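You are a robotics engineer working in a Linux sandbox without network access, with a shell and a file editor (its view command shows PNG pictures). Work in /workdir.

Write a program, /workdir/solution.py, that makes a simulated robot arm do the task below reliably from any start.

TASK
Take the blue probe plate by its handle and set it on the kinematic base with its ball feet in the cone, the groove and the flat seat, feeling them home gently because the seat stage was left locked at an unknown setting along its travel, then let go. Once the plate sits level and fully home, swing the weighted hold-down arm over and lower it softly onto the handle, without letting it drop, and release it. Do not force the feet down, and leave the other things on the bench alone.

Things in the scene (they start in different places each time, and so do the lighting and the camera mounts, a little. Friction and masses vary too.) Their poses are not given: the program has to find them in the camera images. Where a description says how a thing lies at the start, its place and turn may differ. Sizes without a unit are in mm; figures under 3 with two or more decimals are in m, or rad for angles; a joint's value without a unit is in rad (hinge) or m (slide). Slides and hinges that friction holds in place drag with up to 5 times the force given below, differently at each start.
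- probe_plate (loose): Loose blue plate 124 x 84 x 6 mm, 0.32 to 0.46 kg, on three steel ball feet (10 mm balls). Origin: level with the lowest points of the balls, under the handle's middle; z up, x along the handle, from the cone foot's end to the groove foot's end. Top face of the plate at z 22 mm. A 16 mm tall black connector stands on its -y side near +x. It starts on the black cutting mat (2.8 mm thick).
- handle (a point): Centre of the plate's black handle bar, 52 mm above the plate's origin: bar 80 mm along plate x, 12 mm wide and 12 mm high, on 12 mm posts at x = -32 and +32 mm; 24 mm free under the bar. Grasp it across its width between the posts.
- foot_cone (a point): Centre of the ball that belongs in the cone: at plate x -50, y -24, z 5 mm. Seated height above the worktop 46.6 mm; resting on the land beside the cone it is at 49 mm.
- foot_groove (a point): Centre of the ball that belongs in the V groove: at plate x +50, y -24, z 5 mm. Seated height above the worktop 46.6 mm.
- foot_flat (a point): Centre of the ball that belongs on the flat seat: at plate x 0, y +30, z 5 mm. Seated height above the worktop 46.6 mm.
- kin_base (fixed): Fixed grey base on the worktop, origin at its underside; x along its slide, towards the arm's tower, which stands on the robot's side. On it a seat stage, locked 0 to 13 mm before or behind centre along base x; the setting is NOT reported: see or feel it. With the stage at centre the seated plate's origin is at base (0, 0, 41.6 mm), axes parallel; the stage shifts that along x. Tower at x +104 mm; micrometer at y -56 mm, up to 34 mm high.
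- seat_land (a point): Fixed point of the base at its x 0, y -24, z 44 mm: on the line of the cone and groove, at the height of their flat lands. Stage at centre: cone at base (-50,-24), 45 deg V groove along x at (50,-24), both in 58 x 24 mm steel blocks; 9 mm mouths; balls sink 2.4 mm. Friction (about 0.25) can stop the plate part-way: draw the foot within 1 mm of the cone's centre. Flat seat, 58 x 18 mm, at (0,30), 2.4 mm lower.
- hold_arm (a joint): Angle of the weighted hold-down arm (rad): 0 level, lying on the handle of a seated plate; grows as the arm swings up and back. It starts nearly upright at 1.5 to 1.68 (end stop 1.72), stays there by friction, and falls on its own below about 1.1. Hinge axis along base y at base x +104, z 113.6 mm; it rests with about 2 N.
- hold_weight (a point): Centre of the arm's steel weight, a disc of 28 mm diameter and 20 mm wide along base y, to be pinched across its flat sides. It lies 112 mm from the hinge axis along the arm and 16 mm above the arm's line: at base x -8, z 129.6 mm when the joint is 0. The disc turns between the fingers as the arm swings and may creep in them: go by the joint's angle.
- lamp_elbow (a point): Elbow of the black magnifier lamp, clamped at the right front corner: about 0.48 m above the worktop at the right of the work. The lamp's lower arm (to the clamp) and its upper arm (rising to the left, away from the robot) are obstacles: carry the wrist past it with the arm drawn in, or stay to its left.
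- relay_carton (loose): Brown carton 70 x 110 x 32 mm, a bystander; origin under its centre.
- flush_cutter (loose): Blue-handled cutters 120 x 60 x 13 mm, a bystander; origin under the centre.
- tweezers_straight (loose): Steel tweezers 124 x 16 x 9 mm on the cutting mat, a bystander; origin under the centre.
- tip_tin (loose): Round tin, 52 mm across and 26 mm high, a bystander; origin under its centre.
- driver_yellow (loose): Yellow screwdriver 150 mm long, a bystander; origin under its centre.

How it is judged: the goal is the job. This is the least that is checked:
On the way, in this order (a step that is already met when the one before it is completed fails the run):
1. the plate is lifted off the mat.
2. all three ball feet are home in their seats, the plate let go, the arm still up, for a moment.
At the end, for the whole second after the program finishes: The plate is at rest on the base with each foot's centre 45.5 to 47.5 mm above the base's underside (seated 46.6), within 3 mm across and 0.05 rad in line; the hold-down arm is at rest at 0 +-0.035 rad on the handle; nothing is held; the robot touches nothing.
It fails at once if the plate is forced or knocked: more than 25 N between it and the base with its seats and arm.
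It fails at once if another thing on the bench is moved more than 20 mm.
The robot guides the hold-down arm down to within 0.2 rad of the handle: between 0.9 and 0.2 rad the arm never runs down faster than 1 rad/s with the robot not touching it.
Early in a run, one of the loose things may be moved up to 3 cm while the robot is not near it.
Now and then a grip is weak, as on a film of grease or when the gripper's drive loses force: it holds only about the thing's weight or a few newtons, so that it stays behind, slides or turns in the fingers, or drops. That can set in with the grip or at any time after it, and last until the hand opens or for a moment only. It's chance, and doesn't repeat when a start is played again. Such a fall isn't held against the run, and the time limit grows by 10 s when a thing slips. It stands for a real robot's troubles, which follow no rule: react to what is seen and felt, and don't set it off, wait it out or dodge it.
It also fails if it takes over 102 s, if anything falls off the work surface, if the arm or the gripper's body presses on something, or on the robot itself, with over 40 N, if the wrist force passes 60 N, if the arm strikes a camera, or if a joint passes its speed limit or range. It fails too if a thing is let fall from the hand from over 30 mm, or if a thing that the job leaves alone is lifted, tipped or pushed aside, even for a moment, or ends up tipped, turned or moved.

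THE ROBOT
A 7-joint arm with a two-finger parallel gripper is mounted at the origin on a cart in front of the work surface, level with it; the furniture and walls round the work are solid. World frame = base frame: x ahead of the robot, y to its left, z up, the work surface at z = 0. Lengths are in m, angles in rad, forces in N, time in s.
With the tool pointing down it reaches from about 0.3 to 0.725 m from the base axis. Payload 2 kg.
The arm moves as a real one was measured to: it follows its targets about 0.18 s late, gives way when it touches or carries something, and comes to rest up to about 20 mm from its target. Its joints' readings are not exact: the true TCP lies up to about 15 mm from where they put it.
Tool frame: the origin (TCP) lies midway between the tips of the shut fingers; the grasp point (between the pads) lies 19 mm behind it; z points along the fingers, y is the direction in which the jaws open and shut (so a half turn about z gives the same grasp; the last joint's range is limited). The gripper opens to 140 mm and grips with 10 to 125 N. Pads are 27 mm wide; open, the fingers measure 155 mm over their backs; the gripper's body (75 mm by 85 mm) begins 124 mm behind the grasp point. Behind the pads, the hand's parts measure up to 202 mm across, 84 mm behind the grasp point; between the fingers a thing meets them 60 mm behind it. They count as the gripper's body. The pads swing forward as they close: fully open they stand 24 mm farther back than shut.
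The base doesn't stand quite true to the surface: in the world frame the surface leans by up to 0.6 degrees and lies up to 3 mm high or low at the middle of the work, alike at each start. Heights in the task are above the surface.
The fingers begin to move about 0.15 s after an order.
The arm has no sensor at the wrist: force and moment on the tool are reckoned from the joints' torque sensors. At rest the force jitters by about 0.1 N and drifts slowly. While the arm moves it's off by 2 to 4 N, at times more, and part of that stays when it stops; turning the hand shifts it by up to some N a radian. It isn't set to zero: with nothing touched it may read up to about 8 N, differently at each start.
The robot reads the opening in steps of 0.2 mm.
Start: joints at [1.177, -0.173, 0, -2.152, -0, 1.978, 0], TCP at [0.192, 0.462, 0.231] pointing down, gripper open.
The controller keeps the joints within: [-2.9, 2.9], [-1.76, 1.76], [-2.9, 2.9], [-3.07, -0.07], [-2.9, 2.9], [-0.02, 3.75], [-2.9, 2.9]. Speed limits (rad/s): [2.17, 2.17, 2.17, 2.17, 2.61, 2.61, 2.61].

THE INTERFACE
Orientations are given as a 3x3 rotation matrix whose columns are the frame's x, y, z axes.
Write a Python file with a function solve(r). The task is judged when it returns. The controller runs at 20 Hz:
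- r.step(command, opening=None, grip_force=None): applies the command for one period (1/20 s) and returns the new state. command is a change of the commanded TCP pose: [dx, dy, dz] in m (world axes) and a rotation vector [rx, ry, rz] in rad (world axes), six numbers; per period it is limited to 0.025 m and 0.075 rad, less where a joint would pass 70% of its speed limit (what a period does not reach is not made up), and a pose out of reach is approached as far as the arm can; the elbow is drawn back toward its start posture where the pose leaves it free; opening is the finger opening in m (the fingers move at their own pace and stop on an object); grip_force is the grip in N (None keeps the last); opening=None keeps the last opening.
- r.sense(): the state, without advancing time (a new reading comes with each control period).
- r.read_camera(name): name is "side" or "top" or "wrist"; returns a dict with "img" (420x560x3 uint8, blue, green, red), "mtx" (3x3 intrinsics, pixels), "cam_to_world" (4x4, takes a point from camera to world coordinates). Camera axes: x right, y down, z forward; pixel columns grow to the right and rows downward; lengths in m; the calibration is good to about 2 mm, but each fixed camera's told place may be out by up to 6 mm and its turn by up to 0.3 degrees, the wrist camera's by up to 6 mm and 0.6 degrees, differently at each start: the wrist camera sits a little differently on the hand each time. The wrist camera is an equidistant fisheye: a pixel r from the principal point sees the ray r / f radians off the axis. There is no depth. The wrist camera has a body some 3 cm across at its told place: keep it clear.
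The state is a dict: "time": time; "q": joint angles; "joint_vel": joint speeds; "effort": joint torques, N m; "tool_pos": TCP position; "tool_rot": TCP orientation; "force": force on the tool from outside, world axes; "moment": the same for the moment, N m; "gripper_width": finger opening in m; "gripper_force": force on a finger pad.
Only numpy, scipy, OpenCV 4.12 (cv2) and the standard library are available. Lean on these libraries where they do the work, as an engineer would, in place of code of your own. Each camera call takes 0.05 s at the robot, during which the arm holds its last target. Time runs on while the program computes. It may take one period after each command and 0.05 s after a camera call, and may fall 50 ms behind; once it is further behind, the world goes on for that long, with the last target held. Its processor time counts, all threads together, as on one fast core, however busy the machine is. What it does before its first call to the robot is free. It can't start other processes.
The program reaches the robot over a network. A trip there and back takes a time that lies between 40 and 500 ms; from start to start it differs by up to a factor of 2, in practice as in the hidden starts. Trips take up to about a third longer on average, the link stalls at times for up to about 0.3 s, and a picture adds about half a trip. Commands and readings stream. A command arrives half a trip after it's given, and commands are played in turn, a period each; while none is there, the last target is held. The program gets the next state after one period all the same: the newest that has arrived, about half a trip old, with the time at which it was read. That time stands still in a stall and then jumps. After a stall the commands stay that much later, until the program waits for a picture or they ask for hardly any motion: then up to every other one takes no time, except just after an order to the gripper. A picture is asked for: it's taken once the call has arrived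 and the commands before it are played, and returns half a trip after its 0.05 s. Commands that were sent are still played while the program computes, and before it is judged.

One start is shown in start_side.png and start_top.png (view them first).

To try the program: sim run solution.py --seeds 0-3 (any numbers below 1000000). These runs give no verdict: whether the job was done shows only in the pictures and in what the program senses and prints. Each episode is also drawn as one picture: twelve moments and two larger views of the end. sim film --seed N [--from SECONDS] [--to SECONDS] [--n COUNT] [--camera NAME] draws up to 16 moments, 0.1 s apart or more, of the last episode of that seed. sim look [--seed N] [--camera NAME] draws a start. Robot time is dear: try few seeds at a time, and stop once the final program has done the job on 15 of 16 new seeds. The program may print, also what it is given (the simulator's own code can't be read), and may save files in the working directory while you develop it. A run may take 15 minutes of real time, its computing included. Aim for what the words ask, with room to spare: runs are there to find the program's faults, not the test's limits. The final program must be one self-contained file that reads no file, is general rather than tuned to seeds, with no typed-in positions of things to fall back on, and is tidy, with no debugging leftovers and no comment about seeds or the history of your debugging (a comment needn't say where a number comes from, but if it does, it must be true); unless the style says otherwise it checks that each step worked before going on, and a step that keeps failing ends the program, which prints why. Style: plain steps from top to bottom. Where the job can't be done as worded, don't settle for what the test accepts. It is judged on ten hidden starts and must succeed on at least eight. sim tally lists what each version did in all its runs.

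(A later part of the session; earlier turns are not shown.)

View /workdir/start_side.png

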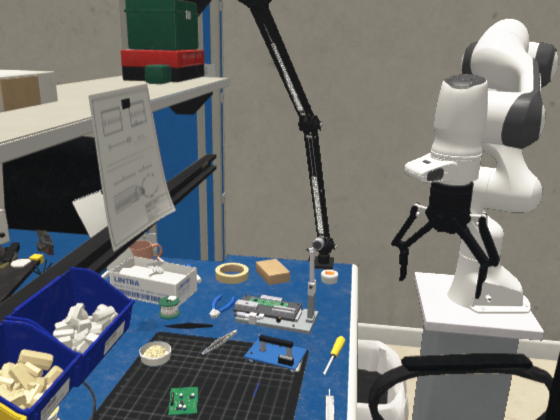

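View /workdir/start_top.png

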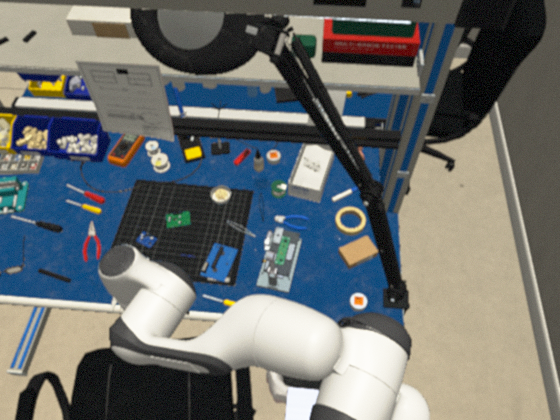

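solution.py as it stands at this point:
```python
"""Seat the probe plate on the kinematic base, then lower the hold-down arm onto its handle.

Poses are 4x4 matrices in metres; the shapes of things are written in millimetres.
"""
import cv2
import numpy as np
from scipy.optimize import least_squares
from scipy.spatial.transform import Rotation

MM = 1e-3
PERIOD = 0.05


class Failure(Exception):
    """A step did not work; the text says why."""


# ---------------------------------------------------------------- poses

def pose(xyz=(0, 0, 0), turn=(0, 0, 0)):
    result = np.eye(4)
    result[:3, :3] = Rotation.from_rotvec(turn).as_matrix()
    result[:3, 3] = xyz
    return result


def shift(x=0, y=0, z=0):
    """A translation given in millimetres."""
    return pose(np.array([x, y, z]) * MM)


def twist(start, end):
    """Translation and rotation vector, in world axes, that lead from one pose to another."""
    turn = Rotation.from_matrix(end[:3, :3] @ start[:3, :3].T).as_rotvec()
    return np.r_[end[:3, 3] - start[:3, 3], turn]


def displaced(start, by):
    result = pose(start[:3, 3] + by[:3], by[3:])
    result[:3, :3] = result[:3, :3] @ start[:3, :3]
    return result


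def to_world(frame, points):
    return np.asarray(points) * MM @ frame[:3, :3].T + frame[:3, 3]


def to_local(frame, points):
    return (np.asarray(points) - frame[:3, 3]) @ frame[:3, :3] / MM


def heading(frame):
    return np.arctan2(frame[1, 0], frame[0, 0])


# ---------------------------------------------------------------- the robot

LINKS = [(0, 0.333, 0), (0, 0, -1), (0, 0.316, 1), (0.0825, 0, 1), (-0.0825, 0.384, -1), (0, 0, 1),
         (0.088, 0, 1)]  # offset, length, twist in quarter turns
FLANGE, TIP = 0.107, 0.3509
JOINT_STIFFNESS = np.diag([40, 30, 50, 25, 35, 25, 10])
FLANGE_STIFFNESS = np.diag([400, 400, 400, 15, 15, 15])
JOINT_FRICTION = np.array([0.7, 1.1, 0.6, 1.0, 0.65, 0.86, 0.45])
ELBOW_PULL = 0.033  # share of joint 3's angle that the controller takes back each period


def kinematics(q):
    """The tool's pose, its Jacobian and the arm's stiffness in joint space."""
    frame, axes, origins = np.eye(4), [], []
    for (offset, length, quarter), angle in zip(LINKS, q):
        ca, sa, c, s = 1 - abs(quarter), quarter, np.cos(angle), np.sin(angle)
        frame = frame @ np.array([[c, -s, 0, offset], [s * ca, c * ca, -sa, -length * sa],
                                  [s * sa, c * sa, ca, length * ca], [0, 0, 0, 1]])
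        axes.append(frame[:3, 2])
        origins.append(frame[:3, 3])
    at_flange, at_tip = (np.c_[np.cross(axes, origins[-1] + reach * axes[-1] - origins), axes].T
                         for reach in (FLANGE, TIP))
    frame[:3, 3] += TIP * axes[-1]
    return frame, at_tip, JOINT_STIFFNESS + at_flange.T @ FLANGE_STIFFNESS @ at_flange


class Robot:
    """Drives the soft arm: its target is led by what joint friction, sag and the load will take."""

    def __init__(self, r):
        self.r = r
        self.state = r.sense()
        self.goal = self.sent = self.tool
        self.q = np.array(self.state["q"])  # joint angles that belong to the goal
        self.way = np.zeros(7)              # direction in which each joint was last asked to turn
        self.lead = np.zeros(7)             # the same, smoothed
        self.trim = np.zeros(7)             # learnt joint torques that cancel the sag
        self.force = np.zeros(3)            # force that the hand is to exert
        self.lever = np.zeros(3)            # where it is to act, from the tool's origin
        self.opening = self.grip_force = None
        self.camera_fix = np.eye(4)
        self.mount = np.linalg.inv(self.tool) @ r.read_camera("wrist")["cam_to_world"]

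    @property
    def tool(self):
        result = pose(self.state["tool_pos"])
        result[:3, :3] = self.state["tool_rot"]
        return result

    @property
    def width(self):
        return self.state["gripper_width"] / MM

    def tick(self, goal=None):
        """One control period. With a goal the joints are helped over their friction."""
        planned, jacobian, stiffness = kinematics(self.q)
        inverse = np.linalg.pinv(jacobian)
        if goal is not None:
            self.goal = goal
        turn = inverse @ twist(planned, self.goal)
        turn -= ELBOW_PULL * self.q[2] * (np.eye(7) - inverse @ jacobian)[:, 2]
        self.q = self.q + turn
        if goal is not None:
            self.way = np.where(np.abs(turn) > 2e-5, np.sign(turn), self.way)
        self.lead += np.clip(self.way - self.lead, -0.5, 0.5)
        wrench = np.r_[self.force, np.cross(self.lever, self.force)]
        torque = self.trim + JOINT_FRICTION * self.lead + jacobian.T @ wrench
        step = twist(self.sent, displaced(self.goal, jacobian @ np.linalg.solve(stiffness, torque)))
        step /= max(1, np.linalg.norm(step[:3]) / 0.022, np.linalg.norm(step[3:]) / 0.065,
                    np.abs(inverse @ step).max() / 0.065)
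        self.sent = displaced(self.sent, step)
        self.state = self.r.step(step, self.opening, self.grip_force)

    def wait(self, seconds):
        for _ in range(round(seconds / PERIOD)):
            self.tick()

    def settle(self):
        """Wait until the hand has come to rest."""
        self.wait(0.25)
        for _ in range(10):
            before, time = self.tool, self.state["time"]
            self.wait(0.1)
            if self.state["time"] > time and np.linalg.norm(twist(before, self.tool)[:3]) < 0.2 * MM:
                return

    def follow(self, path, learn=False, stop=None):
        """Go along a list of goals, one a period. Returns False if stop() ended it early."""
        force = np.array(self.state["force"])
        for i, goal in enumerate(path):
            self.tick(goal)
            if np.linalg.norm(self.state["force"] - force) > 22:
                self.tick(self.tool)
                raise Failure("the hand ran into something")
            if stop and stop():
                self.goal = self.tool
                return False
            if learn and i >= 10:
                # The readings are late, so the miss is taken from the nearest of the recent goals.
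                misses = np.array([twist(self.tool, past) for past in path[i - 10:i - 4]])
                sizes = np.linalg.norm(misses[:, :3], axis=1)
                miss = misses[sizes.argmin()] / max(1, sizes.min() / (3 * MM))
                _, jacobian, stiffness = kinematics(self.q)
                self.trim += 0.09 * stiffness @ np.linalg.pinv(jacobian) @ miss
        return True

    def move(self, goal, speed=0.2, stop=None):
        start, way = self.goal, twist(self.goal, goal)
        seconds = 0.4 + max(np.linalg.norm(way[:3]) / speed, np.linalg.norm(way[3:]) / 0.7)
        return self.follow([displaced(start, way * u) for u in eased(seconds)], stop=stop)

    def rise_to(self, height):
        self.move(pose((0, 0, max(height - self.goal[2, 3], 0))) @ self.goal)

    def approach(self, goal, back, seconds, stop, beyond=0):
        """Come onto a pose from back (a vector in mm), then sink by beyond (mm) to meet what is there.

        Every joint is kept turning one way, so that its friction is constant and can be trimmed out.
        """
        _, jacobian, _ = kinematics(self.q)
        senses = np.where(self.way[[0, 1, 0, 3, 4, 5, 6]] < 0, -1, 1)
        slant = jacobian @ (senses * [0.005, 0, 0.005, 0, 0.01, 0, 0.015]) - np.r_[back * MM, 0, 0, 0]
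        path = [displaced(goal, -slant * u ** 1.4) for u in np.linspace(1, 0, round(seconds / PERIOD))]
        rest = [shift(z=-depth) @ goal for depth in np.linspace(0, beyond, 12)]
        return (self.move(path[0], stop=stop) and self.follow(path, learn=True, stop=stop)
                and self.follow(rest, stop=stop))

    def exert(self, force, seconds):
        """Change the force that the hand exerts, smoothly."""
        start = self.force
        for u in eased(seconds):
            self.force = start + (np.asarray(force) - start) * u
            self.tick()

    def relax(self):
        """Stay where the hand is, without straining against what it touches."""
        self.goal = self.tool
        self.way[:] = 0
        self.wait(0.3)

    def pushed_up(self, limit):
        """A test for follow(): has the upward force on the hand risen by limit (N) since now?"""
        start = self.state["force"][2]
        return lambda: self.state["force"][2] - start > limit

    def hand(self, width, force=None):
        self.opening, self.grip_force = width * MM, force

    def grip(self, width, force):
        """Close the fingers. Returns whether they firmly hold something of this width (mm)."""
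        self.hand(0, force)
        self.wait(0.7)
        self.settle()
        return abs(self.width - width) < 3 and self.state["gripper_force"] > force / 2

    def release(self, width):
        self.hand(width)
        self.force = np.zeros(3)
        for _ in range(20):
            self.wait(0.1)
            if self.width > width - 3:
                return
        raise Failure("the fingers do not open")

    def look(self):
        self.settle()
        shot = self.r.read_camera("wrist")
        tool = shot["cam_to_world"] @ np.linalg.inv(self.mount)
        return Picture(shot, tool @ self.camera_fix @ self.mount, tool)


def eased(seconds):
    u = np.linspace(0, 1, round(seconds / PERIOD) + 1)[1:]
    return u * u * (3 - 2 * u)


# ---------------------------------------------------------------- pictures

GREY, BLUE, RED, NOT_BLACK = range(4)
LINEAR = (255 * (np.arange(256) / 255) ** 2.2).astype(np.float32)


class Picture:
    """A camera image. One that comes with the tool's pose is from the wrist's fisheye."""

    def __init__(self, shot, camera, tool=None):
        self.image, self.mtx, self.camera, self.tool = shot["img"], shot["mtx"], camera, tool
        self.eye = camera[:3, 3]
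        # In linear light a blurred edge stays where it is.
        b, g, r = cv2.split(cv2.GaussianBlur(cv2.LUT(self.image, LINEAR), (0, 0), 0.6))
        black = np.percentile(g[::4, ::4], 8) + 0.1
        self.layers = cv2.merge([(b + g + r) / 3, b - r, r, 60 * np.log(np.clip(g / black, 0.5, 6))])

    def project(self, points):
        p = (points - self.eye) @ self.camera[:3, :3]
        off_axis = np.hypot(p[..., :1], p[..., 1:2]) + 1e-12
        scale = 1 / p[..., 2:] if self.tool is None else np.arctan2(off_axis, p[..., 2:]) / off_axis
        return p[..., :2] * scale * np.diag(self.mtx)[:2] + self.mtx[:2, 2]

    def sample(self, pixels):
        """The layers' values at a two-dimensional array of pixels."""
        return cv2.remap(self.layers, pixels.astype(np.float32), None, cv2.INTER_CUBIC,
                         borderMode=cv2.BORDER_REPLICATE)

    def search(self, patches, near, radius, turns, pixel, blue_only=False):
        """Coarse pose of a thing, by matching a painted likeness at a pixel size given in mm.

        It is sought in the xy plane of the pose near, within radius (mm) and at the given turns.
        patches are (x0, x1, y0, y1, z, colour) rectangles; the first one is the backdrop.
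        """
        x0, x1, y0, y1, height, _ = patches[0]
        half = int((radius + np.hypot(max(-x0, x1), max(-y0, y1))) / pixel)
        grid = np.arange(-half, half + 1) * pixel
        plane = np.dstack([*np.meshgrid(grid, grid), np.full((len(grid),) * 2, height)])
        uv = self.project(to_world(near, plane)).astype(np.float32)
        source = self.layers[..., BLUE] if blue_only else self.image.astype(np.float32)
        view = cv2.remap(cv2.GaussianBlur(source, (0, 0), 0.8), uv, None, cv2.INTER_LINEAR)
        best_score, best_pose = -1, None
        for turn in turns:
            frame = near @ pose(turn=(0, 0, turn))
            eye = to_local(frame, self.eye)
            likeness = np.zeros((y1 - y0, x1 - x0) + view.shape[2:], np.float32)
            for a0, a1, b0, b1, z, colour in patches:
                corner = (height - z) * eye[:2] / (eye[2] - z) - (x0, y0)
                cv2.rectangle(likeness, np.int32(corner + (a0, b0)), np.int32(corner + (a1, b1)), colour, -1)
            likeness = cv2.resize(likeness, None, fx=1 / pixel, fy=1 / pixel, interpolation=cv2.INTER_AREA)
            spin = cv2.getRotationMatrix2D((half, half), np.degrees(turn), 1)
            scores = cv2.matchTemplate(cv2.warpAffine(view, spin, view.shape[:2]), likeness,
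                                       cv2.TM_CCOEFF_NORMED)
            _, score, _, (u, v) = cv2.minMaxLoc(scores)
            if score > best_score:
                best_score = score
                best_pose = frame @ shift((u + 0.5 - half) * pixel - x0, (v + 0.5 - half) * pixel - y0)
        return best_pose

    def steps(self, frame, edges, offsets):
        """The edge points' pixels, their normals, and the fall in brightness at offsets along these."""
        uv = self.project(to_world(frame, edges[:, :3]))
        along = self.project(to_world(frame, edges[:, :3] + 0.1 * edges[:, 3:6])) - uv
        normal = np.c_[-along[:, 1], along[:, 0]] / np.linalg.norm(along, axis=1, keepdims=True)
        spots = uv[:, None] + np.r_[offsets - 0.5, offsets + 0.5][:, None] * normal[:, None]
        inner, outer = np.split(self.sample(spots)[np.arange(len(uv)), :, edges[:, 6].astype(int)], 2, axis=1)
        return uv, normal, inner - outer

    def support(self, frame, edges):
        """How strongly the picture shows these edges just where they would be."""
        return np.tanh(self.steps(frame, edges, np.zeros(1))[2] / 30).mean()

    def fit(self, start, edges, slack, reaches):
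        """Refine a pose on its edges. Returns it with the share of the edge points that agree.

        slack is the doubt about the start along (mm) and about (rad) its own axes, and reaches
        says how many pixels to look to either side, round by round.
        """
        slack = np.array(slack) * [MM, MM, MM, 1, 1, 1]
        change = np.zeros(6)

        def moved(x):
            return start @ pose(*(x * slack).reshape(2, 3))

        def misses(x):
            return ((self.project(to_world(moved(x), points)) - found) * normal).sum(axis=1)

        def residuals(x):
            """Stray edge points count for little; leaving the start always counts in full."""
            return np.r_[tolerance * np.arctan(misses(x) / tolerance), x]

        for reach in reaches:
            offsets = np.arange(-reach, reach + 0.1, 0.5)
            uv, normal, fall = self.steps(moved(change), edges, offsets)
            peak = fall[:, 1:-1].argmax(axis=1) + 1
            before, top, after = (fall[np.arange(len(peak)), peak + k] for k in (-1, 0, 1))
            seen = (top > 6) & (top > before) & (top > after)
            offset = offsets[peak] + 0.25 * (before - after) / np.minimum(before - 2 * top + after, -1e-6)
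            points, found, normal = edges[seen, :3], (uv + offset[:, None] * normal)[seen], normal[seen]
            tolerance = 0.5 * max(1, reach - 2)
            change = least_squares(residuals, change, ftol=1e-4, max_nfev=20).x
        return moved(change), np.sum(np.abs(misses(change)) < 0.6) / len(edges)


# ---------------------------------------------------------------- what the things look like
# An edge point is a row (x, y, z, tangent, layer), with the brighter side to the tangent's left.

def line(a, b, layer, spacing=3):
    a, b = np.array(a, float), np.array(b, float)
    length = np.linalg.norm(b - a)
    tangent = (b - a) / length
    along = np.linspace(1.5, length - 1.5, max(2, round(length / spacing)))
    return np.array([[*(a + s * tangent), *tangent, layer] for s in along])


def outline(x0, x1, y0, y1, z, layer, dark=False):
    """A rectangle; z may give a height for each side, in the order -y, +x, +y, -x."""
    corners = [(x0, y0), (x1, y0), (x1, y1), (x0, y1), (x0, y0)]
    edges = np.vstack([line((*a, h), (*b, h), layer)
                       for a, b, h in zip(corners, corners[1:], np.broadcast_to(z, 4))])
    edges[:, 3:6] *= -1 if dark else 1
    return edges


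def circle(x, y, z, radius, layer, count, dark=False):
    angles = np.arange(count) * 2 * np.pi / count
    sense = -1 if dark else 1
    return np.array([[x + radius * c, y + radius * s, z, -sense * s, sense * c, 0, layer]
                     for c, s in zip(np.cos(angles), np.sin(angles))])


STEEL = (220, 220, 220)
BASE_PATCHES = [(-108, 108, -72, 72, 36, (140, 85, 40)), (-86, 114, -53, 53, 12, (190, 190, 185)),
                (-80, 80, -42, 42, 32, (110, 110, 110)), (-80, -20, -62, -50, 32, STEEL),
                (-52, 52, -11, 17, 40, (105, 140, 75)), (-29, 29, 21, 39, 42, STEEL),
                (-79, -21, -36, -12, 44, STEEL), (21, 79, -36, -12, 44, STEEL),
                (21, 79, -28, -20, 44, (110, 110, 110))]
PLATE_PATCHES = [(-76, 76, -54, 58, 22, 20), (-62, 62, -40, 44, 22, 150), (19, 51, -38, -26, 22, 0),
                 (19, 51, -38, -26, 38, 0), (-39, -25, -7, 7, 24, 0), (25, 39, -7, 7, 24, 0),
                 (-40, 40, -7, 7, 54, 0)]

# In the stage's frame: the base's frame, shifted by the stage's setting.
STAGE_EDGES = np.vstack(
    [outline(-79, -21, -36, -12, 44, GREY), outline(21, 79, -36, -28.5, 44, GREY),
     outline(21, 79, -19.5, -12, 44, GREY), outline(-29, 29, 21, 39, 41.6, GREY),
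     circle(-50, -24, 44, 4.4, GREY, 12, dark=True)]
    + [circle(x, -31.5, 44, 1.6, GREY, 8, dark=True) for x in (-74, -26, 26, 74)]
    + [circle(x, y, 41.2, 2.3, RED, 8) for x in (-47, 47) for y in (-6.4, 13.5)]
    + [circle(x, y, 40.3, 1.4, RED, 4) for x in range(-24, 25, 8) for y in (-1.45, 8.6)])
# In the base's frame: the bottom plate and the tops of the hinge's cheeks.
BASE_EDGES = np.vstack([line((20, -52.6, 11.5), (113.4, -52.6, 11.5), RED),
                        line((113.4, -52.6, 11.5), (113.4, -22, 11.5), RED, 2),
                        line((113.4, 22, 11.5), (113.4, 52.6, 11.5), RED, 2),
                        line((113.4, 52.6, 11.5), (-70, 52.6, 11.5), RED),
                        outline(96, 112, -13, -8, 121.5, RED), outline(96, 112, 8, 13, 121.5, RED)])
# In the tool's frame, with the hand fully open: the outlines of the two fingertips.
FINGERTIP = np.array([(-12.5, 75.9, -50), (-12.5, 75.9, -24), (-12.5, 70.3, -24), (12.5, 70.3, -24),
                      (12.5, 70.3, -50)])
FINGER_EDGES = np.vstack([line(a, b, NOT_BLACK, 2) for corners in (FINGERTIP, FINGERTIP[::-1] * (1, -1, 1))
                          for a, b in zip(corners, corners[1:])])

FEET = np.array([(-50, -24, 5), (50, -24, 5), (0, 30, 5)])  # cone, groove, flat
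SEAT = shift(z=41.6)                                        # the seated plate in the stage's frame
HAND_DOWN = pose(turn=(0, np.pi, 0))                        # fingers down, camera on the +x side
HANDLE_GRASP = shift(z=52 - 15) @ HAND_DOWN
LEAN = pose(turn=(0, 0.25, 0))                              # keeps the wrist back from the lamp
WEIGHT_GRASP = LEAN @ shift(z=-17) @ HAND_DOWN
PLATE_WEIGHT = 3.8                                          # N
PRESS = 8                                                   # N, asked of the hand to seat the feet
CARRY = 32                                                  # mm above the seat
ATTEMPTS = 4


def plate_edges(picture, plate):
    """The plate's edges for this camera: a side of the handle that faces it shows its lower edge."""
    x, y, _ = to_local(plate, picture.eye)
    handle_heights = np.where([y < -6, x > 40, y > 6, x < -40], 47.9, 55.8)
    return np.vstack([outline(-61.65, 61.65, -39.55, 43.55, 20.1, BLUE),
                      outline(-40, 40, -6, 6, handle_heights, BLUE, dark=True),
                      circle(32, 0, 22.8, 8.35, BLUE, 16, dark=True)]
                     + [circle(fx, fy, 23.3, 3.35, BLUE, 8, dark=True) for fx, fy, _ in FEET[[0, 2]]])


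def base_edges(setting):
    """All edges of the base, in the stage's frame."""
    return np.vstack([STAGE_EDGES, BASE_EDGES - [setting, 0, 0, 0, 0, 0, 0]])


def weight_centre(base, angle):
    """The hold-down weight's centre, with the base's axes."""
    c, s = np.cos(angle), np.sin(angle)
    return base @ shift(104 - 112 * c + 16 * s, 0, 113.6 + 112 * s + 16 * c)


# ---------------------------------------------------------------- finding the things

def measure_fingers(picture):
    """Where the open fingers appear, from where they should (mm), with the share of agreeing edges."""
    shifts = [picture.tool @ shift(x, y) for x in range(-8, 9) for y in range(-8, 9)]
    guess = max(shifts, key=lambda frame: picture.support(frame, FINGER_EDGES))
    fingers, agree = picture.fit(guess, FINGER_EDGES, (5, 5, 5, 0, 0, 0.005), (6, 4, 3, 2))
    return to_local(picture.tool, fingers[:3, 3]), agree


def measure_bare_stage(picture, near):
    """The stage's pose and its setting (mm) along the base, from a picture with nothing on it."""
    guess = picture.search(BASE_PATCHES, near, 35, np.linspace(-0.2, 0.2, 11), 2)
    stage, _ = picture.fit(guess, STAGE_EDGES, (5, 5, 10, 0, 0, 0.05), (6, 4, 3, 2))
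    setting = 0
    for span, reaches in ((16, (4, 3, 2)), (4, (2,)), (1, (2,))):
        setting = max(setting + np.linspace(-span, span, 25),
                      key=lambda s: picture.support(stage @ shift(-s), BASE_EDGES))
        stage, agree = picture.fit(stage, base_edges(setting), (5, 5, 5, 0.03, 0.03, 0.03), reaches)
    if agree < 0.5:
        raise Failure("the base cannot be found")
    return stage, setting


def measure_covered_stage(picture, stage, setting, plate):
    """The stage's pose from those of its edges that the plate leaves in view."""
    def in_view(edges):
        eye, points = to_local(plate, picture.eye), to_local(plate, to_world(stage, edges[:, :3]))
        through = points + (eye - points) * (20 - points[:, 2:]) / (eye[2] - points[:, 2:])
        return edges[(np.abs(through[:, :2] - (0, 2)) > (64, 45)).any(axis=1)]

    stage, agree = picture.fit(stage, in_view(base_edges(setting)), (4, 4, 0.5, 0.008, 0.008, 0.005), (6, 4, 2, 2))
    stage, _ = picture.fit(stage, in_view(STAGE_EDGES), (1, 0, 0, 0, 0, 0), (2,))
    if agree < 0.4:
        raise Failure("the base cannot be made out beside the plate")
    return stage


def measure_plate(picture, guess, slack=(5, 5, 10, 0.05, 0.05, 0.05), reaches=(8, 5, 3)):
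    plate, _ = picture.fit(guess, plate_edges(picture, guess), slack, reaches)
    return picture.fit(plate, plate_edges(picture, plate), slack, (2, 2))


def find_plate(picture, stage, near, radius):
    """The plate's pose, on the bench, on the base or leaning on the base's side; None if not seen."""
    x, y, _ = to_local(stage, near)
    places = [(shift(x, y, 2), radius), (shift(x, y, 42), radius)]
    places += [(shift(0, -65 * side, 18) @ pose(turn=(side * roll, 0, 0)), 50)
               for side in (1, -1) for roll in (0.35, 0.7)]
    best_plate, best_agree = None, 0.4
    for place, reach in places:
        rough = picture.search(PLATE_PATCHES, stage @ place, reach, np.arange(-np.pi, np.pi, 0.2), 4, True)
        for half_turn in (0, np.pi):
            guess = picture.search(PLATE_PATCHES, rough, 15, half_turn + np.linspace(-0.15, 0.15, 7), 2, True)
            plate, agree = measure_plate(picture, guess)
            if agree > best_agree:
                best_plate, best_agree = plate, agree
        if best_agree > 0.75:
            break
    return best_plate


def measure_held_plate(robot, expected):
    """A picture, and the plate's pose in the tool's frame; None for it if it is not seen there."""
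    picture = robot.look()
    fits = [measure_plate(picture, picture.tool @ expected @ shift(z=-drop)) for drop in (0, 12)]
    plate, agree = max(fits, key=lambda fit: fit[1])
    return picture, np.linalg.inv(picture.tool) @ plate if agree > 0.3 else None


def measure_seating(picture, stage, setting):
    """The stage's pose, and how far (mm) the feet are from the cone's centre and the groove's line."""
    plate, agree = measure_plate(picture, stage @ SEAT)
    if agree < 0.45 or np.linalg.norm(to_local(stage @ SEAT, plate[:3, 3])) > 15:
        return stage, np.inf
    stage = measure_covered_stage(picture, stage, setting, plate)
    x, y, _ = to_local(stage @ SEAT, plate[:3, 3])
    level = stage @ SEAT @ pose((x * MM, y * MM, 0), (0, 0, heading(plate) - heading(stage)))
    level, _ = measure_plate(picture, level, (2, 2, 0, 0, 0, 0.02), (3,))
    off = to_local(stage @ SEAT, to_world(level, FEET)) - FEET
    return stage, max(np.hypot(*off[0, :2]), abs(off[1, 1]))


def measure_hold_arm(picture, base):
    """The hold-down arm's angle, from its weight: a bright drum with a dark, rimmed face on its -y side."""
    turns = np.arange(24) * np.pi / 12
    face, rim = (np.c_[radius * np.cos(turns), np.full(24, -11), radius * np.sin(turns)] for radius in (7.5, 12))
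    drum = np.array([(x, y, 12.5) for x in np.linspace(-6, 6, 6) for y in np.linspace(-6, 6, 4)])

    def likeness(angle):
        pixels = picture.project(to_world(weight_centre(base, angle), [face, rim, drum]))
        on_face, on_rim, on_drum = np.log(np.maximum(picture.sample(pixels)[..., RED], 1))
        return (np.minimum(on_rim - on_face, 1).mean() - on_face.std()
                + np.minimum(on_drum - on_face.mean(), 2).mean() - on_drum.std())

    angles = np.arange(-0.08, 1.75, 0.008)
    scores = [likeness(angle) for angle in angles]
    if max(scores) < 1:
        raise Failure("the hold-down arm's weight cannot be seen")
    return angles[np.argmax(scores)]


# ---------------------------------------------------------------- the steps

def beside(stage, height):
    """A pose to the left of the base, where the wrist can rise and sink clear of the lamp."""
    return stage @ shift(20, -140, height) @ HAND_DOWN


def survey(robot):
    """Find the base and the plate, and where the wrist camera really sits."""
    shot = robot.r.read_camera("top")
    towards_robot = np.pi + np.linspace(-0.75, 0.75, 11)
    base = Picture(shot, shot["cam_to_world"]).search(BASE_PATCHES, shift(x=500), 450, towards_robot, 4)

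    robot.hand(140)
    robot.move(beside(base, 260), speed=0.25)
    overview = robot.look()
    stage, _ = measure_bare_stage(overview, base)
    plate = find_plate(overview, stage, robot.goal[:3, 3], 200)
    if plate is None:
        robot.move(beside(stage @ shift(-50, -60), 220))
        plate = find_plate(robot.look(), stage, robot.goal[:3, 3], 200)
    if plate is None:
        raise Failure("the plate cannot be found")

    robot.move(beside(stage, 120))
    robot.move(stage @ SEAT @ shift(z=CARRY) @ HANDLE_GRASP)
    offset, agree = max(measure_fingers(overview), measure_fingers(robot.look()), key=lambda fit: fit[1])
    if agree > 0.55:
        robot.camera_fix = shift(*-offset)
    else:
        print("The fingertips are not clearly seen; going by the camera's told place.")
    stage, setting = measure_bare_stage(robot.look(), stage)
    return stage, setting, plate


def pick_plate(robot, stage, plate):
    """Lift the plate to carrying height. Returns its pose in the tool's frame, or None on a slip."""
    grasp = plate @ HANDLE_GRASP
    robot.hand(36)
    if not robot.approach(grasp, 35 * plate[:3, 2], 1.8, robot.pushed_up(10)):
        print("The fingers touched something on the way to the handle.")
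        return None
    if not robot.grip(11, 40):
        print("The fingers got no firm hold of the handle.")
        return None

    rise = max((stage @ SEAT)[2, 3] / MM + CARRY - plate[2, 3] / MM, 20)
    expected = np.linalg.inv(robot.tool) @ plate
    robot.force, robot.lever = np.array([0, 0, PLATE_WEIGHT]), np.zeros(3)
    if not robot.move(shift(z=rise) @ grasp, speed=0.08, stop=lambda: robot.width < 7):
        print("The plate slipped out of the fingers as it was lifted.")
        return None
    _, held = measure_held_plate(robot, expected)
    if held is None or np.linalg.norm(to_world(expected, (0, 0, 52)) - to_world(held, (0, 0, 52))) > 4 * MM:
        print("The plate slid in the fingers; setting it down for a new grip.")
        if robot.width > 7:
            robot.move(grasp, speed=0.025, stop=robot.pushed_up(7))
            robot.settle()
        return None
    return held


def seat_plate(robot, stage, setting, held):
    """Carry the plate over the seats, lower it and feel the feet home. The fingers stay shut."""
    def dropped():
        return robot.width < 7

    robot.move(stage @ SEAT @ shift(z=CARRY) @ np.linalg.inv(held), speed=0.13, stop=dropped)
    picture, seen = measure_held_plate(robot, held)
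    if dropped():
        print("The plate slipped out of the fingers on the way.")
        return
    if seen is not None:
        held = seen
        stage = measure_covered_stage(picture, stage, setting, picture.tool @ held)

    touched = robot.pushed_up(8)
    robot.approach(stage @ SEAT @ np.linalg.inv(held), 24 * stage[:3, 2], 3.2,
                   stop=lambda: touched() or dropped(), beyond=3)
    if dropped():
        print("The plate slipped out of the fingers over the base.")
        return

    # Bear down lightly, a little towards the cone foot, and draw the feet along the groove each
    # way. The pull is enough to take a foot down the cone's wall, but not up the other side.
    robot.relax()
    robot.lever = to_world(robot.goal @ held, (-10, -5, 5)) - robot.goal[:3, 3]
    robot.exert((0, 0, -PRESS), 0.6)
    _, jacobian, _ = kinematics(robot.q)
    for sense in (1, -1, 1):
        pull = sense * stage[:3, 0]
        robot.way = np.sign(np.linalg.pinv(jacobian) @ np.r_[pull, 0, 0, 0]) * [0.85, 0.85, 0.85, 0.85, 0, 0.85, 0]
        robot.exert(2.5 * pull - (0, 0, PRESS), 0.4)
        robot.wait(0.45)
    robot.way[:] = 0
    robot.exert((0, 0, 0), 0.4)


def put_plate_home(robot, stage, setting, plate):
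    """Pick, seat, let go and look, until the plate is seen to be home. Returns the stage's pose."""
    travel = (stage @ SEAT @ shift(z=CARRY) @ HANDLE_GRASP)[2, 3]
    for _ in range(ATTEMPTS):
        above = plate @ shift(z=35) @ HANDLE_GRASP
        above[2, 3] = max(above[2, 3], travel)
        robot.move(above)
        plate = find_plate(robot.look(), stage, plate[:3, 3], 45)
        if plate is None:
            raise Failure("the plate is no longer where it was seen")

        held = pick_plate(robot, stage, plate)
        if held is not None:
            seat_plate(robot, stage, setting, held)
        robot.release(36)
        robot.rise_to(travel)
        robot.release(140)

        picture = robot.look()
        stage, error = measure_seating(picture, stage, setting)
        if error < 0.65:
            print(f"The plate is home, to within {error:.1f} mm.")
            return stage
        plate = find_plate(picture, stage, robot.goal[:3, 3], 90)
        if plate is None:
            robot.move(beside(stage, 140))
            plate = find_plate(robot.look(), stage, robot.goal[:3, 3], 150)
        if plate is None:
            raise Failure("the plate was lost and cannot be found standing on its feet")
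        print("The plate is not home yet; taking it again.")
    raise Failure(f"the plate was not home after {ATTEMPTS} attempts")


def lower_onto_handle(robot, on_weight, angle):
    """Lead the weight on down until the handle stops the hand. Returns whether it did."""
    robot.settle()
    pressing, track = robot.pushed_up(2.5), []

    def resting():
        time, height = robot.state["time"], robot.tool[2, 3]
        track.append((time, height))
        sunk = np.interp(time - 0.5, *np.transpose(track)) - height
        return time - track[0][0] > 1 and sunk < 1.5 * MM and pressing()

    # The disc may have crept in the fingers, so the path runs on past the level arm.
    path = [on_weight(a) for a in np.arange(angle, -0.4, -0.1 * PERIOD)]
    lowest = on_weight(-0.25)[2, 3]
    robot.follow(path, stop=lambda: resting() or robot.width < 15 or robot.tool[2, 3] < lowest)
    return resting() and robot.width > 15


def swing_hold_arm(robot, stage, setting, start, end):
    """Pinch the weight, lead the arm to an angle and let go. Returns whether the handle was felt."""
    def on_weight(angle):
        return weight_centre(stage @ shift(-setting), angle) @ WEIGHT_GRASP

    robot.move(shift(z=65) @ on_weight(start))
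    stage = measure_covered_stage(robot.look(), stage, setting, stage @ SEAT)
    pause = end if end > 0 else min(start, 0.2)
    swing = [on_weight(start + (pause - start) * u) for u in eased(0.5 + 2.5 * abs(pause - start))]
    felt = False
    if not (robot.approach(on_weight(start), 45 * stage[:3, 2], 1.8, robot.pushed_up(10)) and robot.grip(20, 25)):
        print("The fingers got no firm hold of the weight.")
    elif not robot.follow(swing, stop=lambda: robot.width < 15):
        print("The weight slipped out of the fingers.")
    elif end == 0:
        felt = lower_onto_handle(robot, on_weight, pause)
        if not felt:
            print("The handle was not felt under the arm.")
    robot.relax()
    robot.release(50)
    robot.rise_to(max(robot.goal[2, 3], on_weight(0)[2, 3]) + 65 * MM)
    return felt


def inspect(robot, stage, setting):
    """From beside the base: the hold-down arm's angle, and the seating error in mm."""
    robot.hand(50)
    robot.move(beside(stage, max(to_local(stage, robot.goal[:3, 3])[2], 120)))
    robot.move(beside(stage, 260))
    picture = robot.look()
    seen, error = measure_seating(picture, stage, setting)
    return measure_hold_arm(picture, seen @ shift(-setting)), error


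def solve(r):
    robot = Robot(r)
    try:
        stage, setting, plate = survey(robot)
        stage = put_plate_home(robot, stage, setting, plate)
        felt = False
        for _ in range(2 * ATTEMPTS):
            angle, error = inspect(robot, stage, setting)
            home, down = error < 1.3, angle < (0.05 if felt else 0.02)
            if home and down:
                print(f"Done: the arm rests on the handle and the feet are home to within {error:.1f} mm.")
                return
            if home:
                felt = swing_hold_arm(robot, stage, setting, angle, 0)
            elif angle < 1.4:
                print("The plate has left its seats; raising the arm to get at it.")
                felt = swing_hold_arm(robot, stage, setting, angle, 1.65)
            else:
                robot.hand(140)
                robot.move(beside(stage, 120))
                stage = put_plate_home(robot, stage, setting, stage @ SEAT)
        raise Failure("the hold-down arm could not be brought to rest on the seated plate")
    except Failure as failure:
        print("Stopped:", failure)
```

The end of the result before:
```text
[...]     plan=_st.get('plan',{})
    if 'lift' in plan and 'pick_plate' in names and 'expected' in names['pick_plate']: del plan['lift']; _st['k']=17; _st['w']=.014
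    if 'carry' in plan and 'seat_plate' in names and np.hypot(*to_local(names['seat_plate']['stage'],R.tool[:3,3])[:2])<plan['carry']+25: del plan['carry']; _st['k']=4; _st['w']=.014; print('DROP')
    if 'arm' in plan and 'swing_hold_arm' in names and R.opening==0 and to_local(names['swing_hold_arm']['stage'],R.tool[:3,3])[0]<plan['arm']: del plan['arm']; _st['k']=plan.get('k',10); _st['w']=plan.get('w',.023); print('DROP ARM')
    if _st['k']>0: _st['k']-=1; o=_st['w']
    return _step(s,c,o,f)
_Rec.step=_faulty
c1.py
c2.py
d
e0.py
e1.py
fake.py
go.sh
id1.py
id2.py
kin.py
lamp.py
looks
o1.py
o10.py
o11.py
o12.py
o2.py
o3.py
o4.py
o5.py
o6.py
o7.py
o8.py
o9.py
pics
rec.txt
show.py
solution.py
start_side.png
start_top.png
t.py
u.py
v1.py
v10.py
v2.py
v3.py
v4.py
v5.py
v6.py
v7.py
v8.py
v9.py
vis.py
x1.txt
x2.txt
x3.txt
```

```bash
cd /workdir && cat -n solution.py | sed -n 700,780p; cat o9.py; echo ------; cat o3.py; echo -----; cat o12.py; ls d; awk 'length>110{print FILENAME": "FNR": "length}' solution.py
```

```text
   700	
   701	def inspect(robot, stage, setting):
   702	    """From beside the base: the hold-down arm's angle, and the seating error in mm."""
   703	    robot.hand(50)
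   704	    robot.move(beside(stage, max(to_local(stage, robot.goal[:3, 3])[2], 120)))
   705	    robot.move(beside(stage, 260))
   706	    picture = robot.look()
   707	    seen, error = measure_seating(picture, stage, setting)
   708	    return measure_hold_arm(picture, seen @ shift(-setting)), error
   709	
   710	
   711	def solve(r):
   712	    robot = Robot(r)
   713	    try:
   714	        stage, setting, plate = survey(robot)
   715	        stage = put_plate_home(robot, stage, setting, plate)
   716	        felt = False
   717	        for _ in range(2 * ATTEMPTS):
   718	            angle, error = inspect(robot, stage, setting)
   719	            home, down = error < 1.3, angle < (0.05 if felt else 0.02)
   720	            if home and down:
   721	                print(f"Done: the arm rests on the handle and the feet are home to within {error:.1f} mm.")
   722	                return
   723	            if home:
   724	                felt = swing_hold_arm(robot, stage, setting, angle, 0)
   725	            elif angle < 1.4:
   726	                print("The plate has left its seats; raising the arm to get at it.")
   727	                felt = swing_hold_arm(robot, stage, setting, angle, 1.65)
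   728	            else:
   729	                robot.hand(140)
   730	                robot.move(beside(stage, 120))
   731	                stage = put_plate_home(robot, stage, setting, stage @ SEAT)
   732	        raise Failure("the hold-down arm could not be brought to rest on the seated plate")
   733	    except Failure as failure:
   734	        print("Stopped:", failure)
from o5 import *
from vis import tile
import time
ims=[]
for n,I in (('d_72987',(7,8)),('d_04180',(7,11))):
    o=load(n);st,se=base_of(o)
    for i in I:
        p=picture(o,i);t=time.process_time();T=find_plate(p,st,p.tool[:3,3],90);print(time.process_time()-t)
        im=cv2.resize(p.image[120:330,200:450],None,fx=3,fy=3,interpolation=cv2.INTER_CUBIC)
        if T is not None:
            print(to_local(st,T[:3,3]))
            for u in p.project(to_world(T,plate_edges(p,T)[:,:3])): cv2.circle(im,np.int32((u-(200,120)+.5)*3),1,(0,0,255),-1)
        ims.append(im)
cv2.imwrite('pics/b.png',tile(ims,2))
------
from show import *
import time
for n,I in (('a_',(2,3,5)),('b_',(2,3,5))):
  o=load(n)
  for i in I:
    o['pics'][i]['fix']=np.eye(4);t=time.process_time();measure_fingers(picture(o,i));print(time.process_time()-t)
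for n,near,J,K in (('a_',pose((.5,.175,0),(0,0,2.84)),(9,10,16),6),('b_',pose((.53,.25,0),(0,0,-2.99)),(21,),6)):
  o=load(n);t=time.process_time();print(n)
  st,se=measure_bare_stage(picture(o,2),near);print(time.process_time()-t);t=time.process_time()
  pl=find_plate(picture(o,2),st,picture(o,2).tool[:3,3],200);print(time.process_time()-t)
  st,se=measure_bare_stage(picture(o,4),st);pl=find_plate(picture(o,5),st,pl[:3,3],45)
  for j in J: measure_seating(picture(o,j),st,se)
  find_plate(picture(o,J[0]),st,picture(o,J[0]).tool[:3,3],90)
  class R: 
    width=0;state={'gripper_force':0}
    def look(s): return picture(o,K)
  for d in (shift(),shift(z=8),shift(z=18),shift(z=52)@pose(turn=(0,.15,0))@shift(z=-52),shift(5,0,12)):
    _,h=measure_held_plate(R(),np.linalg.inv(HANDLE_GRASP)@d);print('   ',None if h is None else (HANDLE_GRASP@h)[:3,3]*1e3)
-----
from o5 import *
import solution
solution.print=lambda *a:None
V=[]
for f in sorted(glob.glob('d/[cef]_*.pkl')):
    o=pickle.load(open(f,'rb'));st,se=base_of(o)
    for l in o['out']:
        m=re.match(r'\S+ \[(\d+)\] feet ',l)
        if m: p=picture(o,int(m[1]));V.append((f[2:9],p,st,se,p.eye[2]>.42))
for cov in [(4,4,1,.01,.01,.005),(4,4,.5,.01,.01,.005),(4,4,.5,.005,.005,.005),(4,4,0,.01,.01,.005)]:
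    solution.COV[0]=cov;R={0:[],1:[]}
    for n,p,st,se,far in V:
        s2,e=measure_seating(p,st,se);R[int(far)].append((e,(s2[2,3]-st[2,3])*1e3))
    for k in R: a=np.array(R[k]);print(cov,k,len(a),'err mean %.2f'%a[:,0].mean(),np.sort(a[:,0])[-5:].round(2),'dz',a[:,1].min().round(1),a[:,1].max().round(1))
Tb.npy
Ts.pkl
Ts2.pkl
Ts3.pkl
a_60994.pkl
b_74386.pkl
c_04180.pkl
c_42221.pkl
c_72987.pkl
c_85255.pkl
d_04180.pkl
d_72987.pkl
d_85255.pkl
e0_0.pkl
e0_1.pkl
e1_2.pkl
e_04180.pkl
e_72987.pkl
e_85255.pkl
f_19268.pkl
f_20323.pkl
f_44978.pkl
f_74820.pkl
f_82872.pkl
f_90384.pkl
f_93055.pkl
f_96678.pkl
seated.pkl
solution.py: 457: 115
solution.py: 512: 113
solution.py: 619: 115
solution.py: 687: 114
```

```bash
cd /workdir && python - <<'E'
s=open('solution.py').read()
def rep(a,b):
    global s
    assert s.count(a)==1,a
    s=s.replace(a,b)
rep("""    stage, agree = picture.fit(stage, in_view(base_edges(setting)), (4, 4, 0.5, 0.008, 0.008, 0.005), (6, 4, 2, 2))
""","""    slack = (4, 4, 0.5, 0.008, 0.008, 0.005)
    stage, agree = picture.fit(stage, in_view(base_edges(setting)), slack, (6, 4, 2, 2))
""")
rep("""    face, rim = (np.c_[radius * np.cos(turns), np.full(24, -11), radius * np.sin(turns)] for radius in (7.5, 12))
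""","""    face, rim = (np.c_[radius * np.cos(turns), np.full(24, -11), radius * np.sin(turns)]
                 for radius in (7.5, 12))
""")
rep("""    _, jacobian, _ = kinematics(robot.q)
    for sense in (1, -1, 1):
        pull = sense * stage[:3, 0]
        robot.way = np.sign(np.linalg.pinv(jacobian) @ np.r_[pull, 0, 0, 0]) * [0.85, 0.85, 0.85, 0.85, 0, 0.85, 0]
""","""    _, jacobian, _ = kinematics(robot.q)
    friction_help = 0.85 * np.array([1, 1, 1, 1, 0, 1, 0])
    for sense in (1, -1, 1):
        pull = sense * stage[:3, 0]
        robot.way = friction_help * np.sign(np.linalg.pinv(jacobian) @ np.r_[pull, 0, 0, 0])
""")
rep("""    if not (robot.approach(on_weight(start), 45 * stage[:3, 2], 1.8, robot.pushed_up(10)) and robot.grip(20, 25)):
""","""    reached = robot.approach(on_weight(start), 45 * stage[:3, 2], 1.8, robot.pushed_up(10))
    if not (reached and robot.grip(20, 25)):
""")
rep("""        Every joint is kept turning one way, so that its friction is constant and can be trimmed out.
""","""        The path is slanted a little so that every joint keeps turning one way; its friction is
        then constant and can be trimmed out.
""")
rep("ATTEMPTS = 4","ATTEMPTS = 5")
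open('solution.py','w').write(s)
E
cat o5.py; cat show.py
cat > o13.py <<'E'
from o5 import *
import time
print('fingers')
for f in sorted(glob.glob('d/[cf]_*.pkl')):
    o=pickle.load(open(f,'rb'))
    r=[]
    for i in (2,3):
        o['pics'][i]['fix']=np.eye(4); off,ag=measure_fingers(picture(o,i)); r.append((off.round(1),round(ag,2)))
    print(f,r, (-o['pics'][4]['fix'][:3,3]*1e3).round(1))
print('held')
for f in sorted(glob.glob('d/[cf]_*.pkl')):
    o=pickle.load(open(f,'rb'))
    st,se=base_of(o)
    s2,se2=measure_bare_stage(picture(o,4),st)
    print(f,'stage',to_local(st,s2[:3,3]).round(2),round(se2-se,2))
    class R:
        def look(s): return picture(o,6)
    res=[]
    for d in (shift(),shift(z=8),shift(z=18),shift(z=52)@pose(turn=(0,.15,0))@shift(z=-52),shift(5,0,12)):
        _,h=measure_held_plate(R(),np.linalg.inv(HANDLE_GRASP)@d);res.append(None if h is None else ((HANDLE_GRASP@h)[:3,3]*1e3).round(1))
    print('   ',*res)
E
python o13.py; python o9.py
```

```text
from show import *
import solution,re
from v1 import orthoT

def base_of(o):
    l=[x for x in o['out'] if '[4] stage' in x][0];v=[float(x) for x in re.findall(r'-?\d+\.\d*',l.split('stage')[1])]
    T=pose(np.array(v[:3])*MM);T[:3,:3]=Rotation.from_euler('xyz',v[3:6]).as_matrix();return measure_bare_stage(picture(o,4),T)
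if __name__=='__main__':
  ims=[]
  for n,i in (('c_72987',8),('c_85255',8),('c_04180',8),('c_42221',8),('a_',9),('b_',21)):
    o=load(n);st,se=base_of(o);p=picture(o,i);s2=measure_covered_stage(p,st,se,st@SEAT);T=s2@SEAT
    im=orthoT(dict(img=p.image,mtx=p.mtx,cam_to_world=p.camera),T,22,-75,95,-50,55,.2)
    for x in(-62,62,0,-50,50): cv2.line(im,(int((x+75)/.2),0),(int((x+75)/.2),600),(0,0,255))
    ims.append(im)
  cv2.imwrite('pics/a.png',tile(ims,2));curves(load('c_85255'),35,50,clip=20)
from solution import *
import pickle,sys,glob
from u import plot
from vis import tile
import lamp
np.set_printoptions(precision=3,suppress=True,linewidth=200)
def load(n): return pickle.load(open(glob.glob('d/*%s*.pkl'%n)[0],'rb'))
G=lambda k,L:np.array([l[k] for l in L])
def T_(l):
    T=pose(l['tool_pos']);T[:3,:3]=l['tool_rot'];return T
MOUNT=None
def picture(o,i):
    c=o['pics'][i];m=np.linalg.inv(T_(o['log'][0]))@o['pics'][0]['cam_to_world'];tool=c['cam_to_world']@np.linalg.inv(m)
    return Picture(c,tool@c['fix']@m,tool)
def curves(o,t0=0,t1=999,fn='pics/b.png',clip=8):
    L=[l for l in o['log'] if t0<=l['time']<=t1];t=G('time',L)
    e=np.array([twist(l['goal'],T_(l)) for l in L])*1e3
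    plot(fn,t,[('pos-goal',np.clip(e[:,:3],-clip,clip)),('rot-goal',np.clip(e[:,3:],-15,15)),('z',G('tool_pos',L)[:,2]*1e3),('F',G('force',L)),('want',G('want',L)),('trim',G('trim',L)),('w,gf',np.c_[np.minimum(G('gripper_width',L)*1e3,50),G('gripper_force',L)])],H=160)
if __name__=='__main__':
    o=load(sys.argv[1]);ims=[]
    for i,c in enumerate(o['pics'][2:],2):
        im=c['img'].copy();cv2.putText(im,'%d t=%.1f'%(i,c['t']),(5,20),0,.7,(0,0,255),2);ims.append(im)
    cv2.imwrite('pics/a.png',tile(ims,4));curves(o,*map(float,sys.argv[2:4]))
    print('lamp',min(lamp.clear(l['q']) for l in o['log']))
fingers
d/c_04180.pkl [(array([-2.2,  0.6,  2.5]), np.float64(0.82)), (array([-2.5,  0.3,  2.8]), np.float64(1.0))] [-2.5  0.4  2.8]
d/c_42221.pkl [(array([-5.4, -0.8,  0.2]), np.float64(0.88)), (array([-5.4, -1. , -0.2]), np.float64(1.0))] [-5.4 -1.  -0.2]
d/c_72987.pkl [(array([ 3.3, -0.5, -1.9]), np.float64(0.85)), (array([ 3.2, -0.5, -0.9]), np.float64(0.93))] [ 3.1 -0.5 -0.9]
d/c_85255.pkl [(array([-1.4,  0.7, -4.2]), np.float64(0.87)), (array([-1.5,  0.6, -4.6]), np.float64(0.98))] [-1.5  0.6 -4.6]
d/f_19268.pkl [(array([-0.8,  1.9, -3.7]), np.float64(0.91)), (array([-0.9,  1.8, -4.2]), np.float64(0.99))] [-0.9  1.8 -4.3]
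d/f_20323.pkl [(array([-0.9, -1. , -6.7]), np.float64(0.89)), (array([-0.9, -1.3, -6.6]), np.float64(0.96))] [-0.9 -1.2 -6.6]
d/f_44978.pkl [(array([-1.7, -2. , -3.2]), np.float64(0.88)), (array([-1.7, -2.1, -2.8]), np.float64(0.94))] [-1.7 -2.1 -2.8]
d/f_74820.pkl [(array([ 3.5, -1.6, -0.8]), np.float64(0.88)), (array([ 3.4, -2. , -0.6]), np.float64(1.0))] [ 3.4 -2.  -0.6]
d/f_82872.pkl [(array([-3. ,  1.2, -6.5]), np.float64(0.82)), (array([-3. ,  1.3, -5.7]), np.float64(0.96))] [-3.   1.4 -5.7]
d/f_90384.pkl [(array([2.2, 4.6, 1.1]), np.float64(0.89)), (array([2. , 4.5, 1. ]), np.float64(1.0))] [2.  4.5 1. ]
d/f_93055.pkl [(array([ 0.4,  2.4, -3.7]), np.float64(0.99)), (array([ 0.3,  2.3, -3.2]), np.float64(0.93))] [ 0.4  2.3 -3.7]
d/f_96678.pkl [(array([-1.3, -2.8, -4.2]), np.float64(0.93)), (array([-1.4, -2.8, -3.5]), np.float64(0.85))] [-1.3 -2.8 -4.2]
held
d/c_04180.pkl stage [-0.  0. -0.] 0.0
    [-0.5 -0.1  0.5] [-0.5 -0.1  0.5] [-0.5 -0.1  0.5] [-0.6 -0.1  0.5] [-0.5 -0.1  0.5]
d/c_42221.pkl stage [ 0. -0.  0.] 0.0
    [0.1 0.  1.7] [0.1 0.  1.7] [0.2 0.  1.7] [0.1 0.  1.6] [0.1 0.  1.6]
d/c_72987.pkl stage [-0.05  0.01 -0.08] -0.08
    [ 0.  -0.5  1.2] [ 0.  -0.5  1.2] [ 0.  -0.5  1.2] [-1.2 -0.2  2.2] [ 0.1 -0.5  1.1]
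d/c_85255.pkl stage [ 0. -0. -0.] 0.0
    [-0.5 -0.6  1. ] [-0.5 -0.6  1. ] [-0.5 -0.6  1. ] [-0.6 -0.6  1. ] [-0.5 -0.6  1. ]
d/f_19268.pkl stage [0.04 0.   0.07] 0.08
    [ 0.3 -0.   3.6] [ 0.3 -0.1  3.6] [ 0.3 -0.1  3.6] [ 0.2 -0.   3.6] [ 0.3 -0.1  3.6]
d/f_20323.pkl stage [-0.07 -0.   -0.03] -0.08
    [  1.2  -2.4 -52.8] [  1.5  -3.4 -45.7] [  2.7  -5.7 -26.7] None [  2.5  -5.1 -31.6]
d/f_44978.pkl stage [-0.   -0.   -0.01] 0.0
    [ 0.4 -0.3  1.2] [ 0.4 -0.3  1.2] [ 0.3 -0.3  1.2] [ 0.3 -0.2  1.2] [ 0.4 -0.3  1.2]
d/f_74820.pkl stage [ 0.    0.   -0.01] 0.0
    [-0.4 -0.2  2. ] [-0.4 -0.2  2.1] [-0.4 -0.2  2.1] [-2.3  0.1  1.5] [-0.4 -0.2  2.1]
d/f_82872.pkl stage [0.01 0.   0.01] 0.0
    [-0.1  0.   1.3] [-0.1  0.   1.3] [-0.1  0.   1.3] [-0.2  0.   1.3] [-0.1  0.   1.3]
d/f_90384.pkl stage [0.03 0.   0.09] 0.08
    [-2.1  0.   2.1] [-2.1 -0.   2.1] [-2.1  0.   2.1] [-2.1  0.   2.1] [-2.1  0.   2.1]
d/f_93055.pkl stage [-0.  0.  0.] 0.0
    [-1.1 -0.6 -2.7] [-1.1 -0.6 -2.7] [-1.1 -0.6 -2.7] [-1.2 -0.6 -2.6] [-1.1 -0.6 -2.7]
d/f_96678.pkl stage [-0. -0. -0.] 0.0
    [-0.1 -0.5  2.6] [-0.1 -0.5  2.6] [-0.1 -0.5  2.6] [-0.3 -0.5  2.4] [-0.1 -0.5  2.6]
1.6596099190000002
[-16.834 -57.516  22.422]
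2.0648965460000004
[-12.306 -71.64   11.529]
0.21838617999999954
[  62.373 -215.168    4.12 ]
0.2864546500000005
[  5.378 -32.254  29.801]
```

View /workdir/pics/b.png

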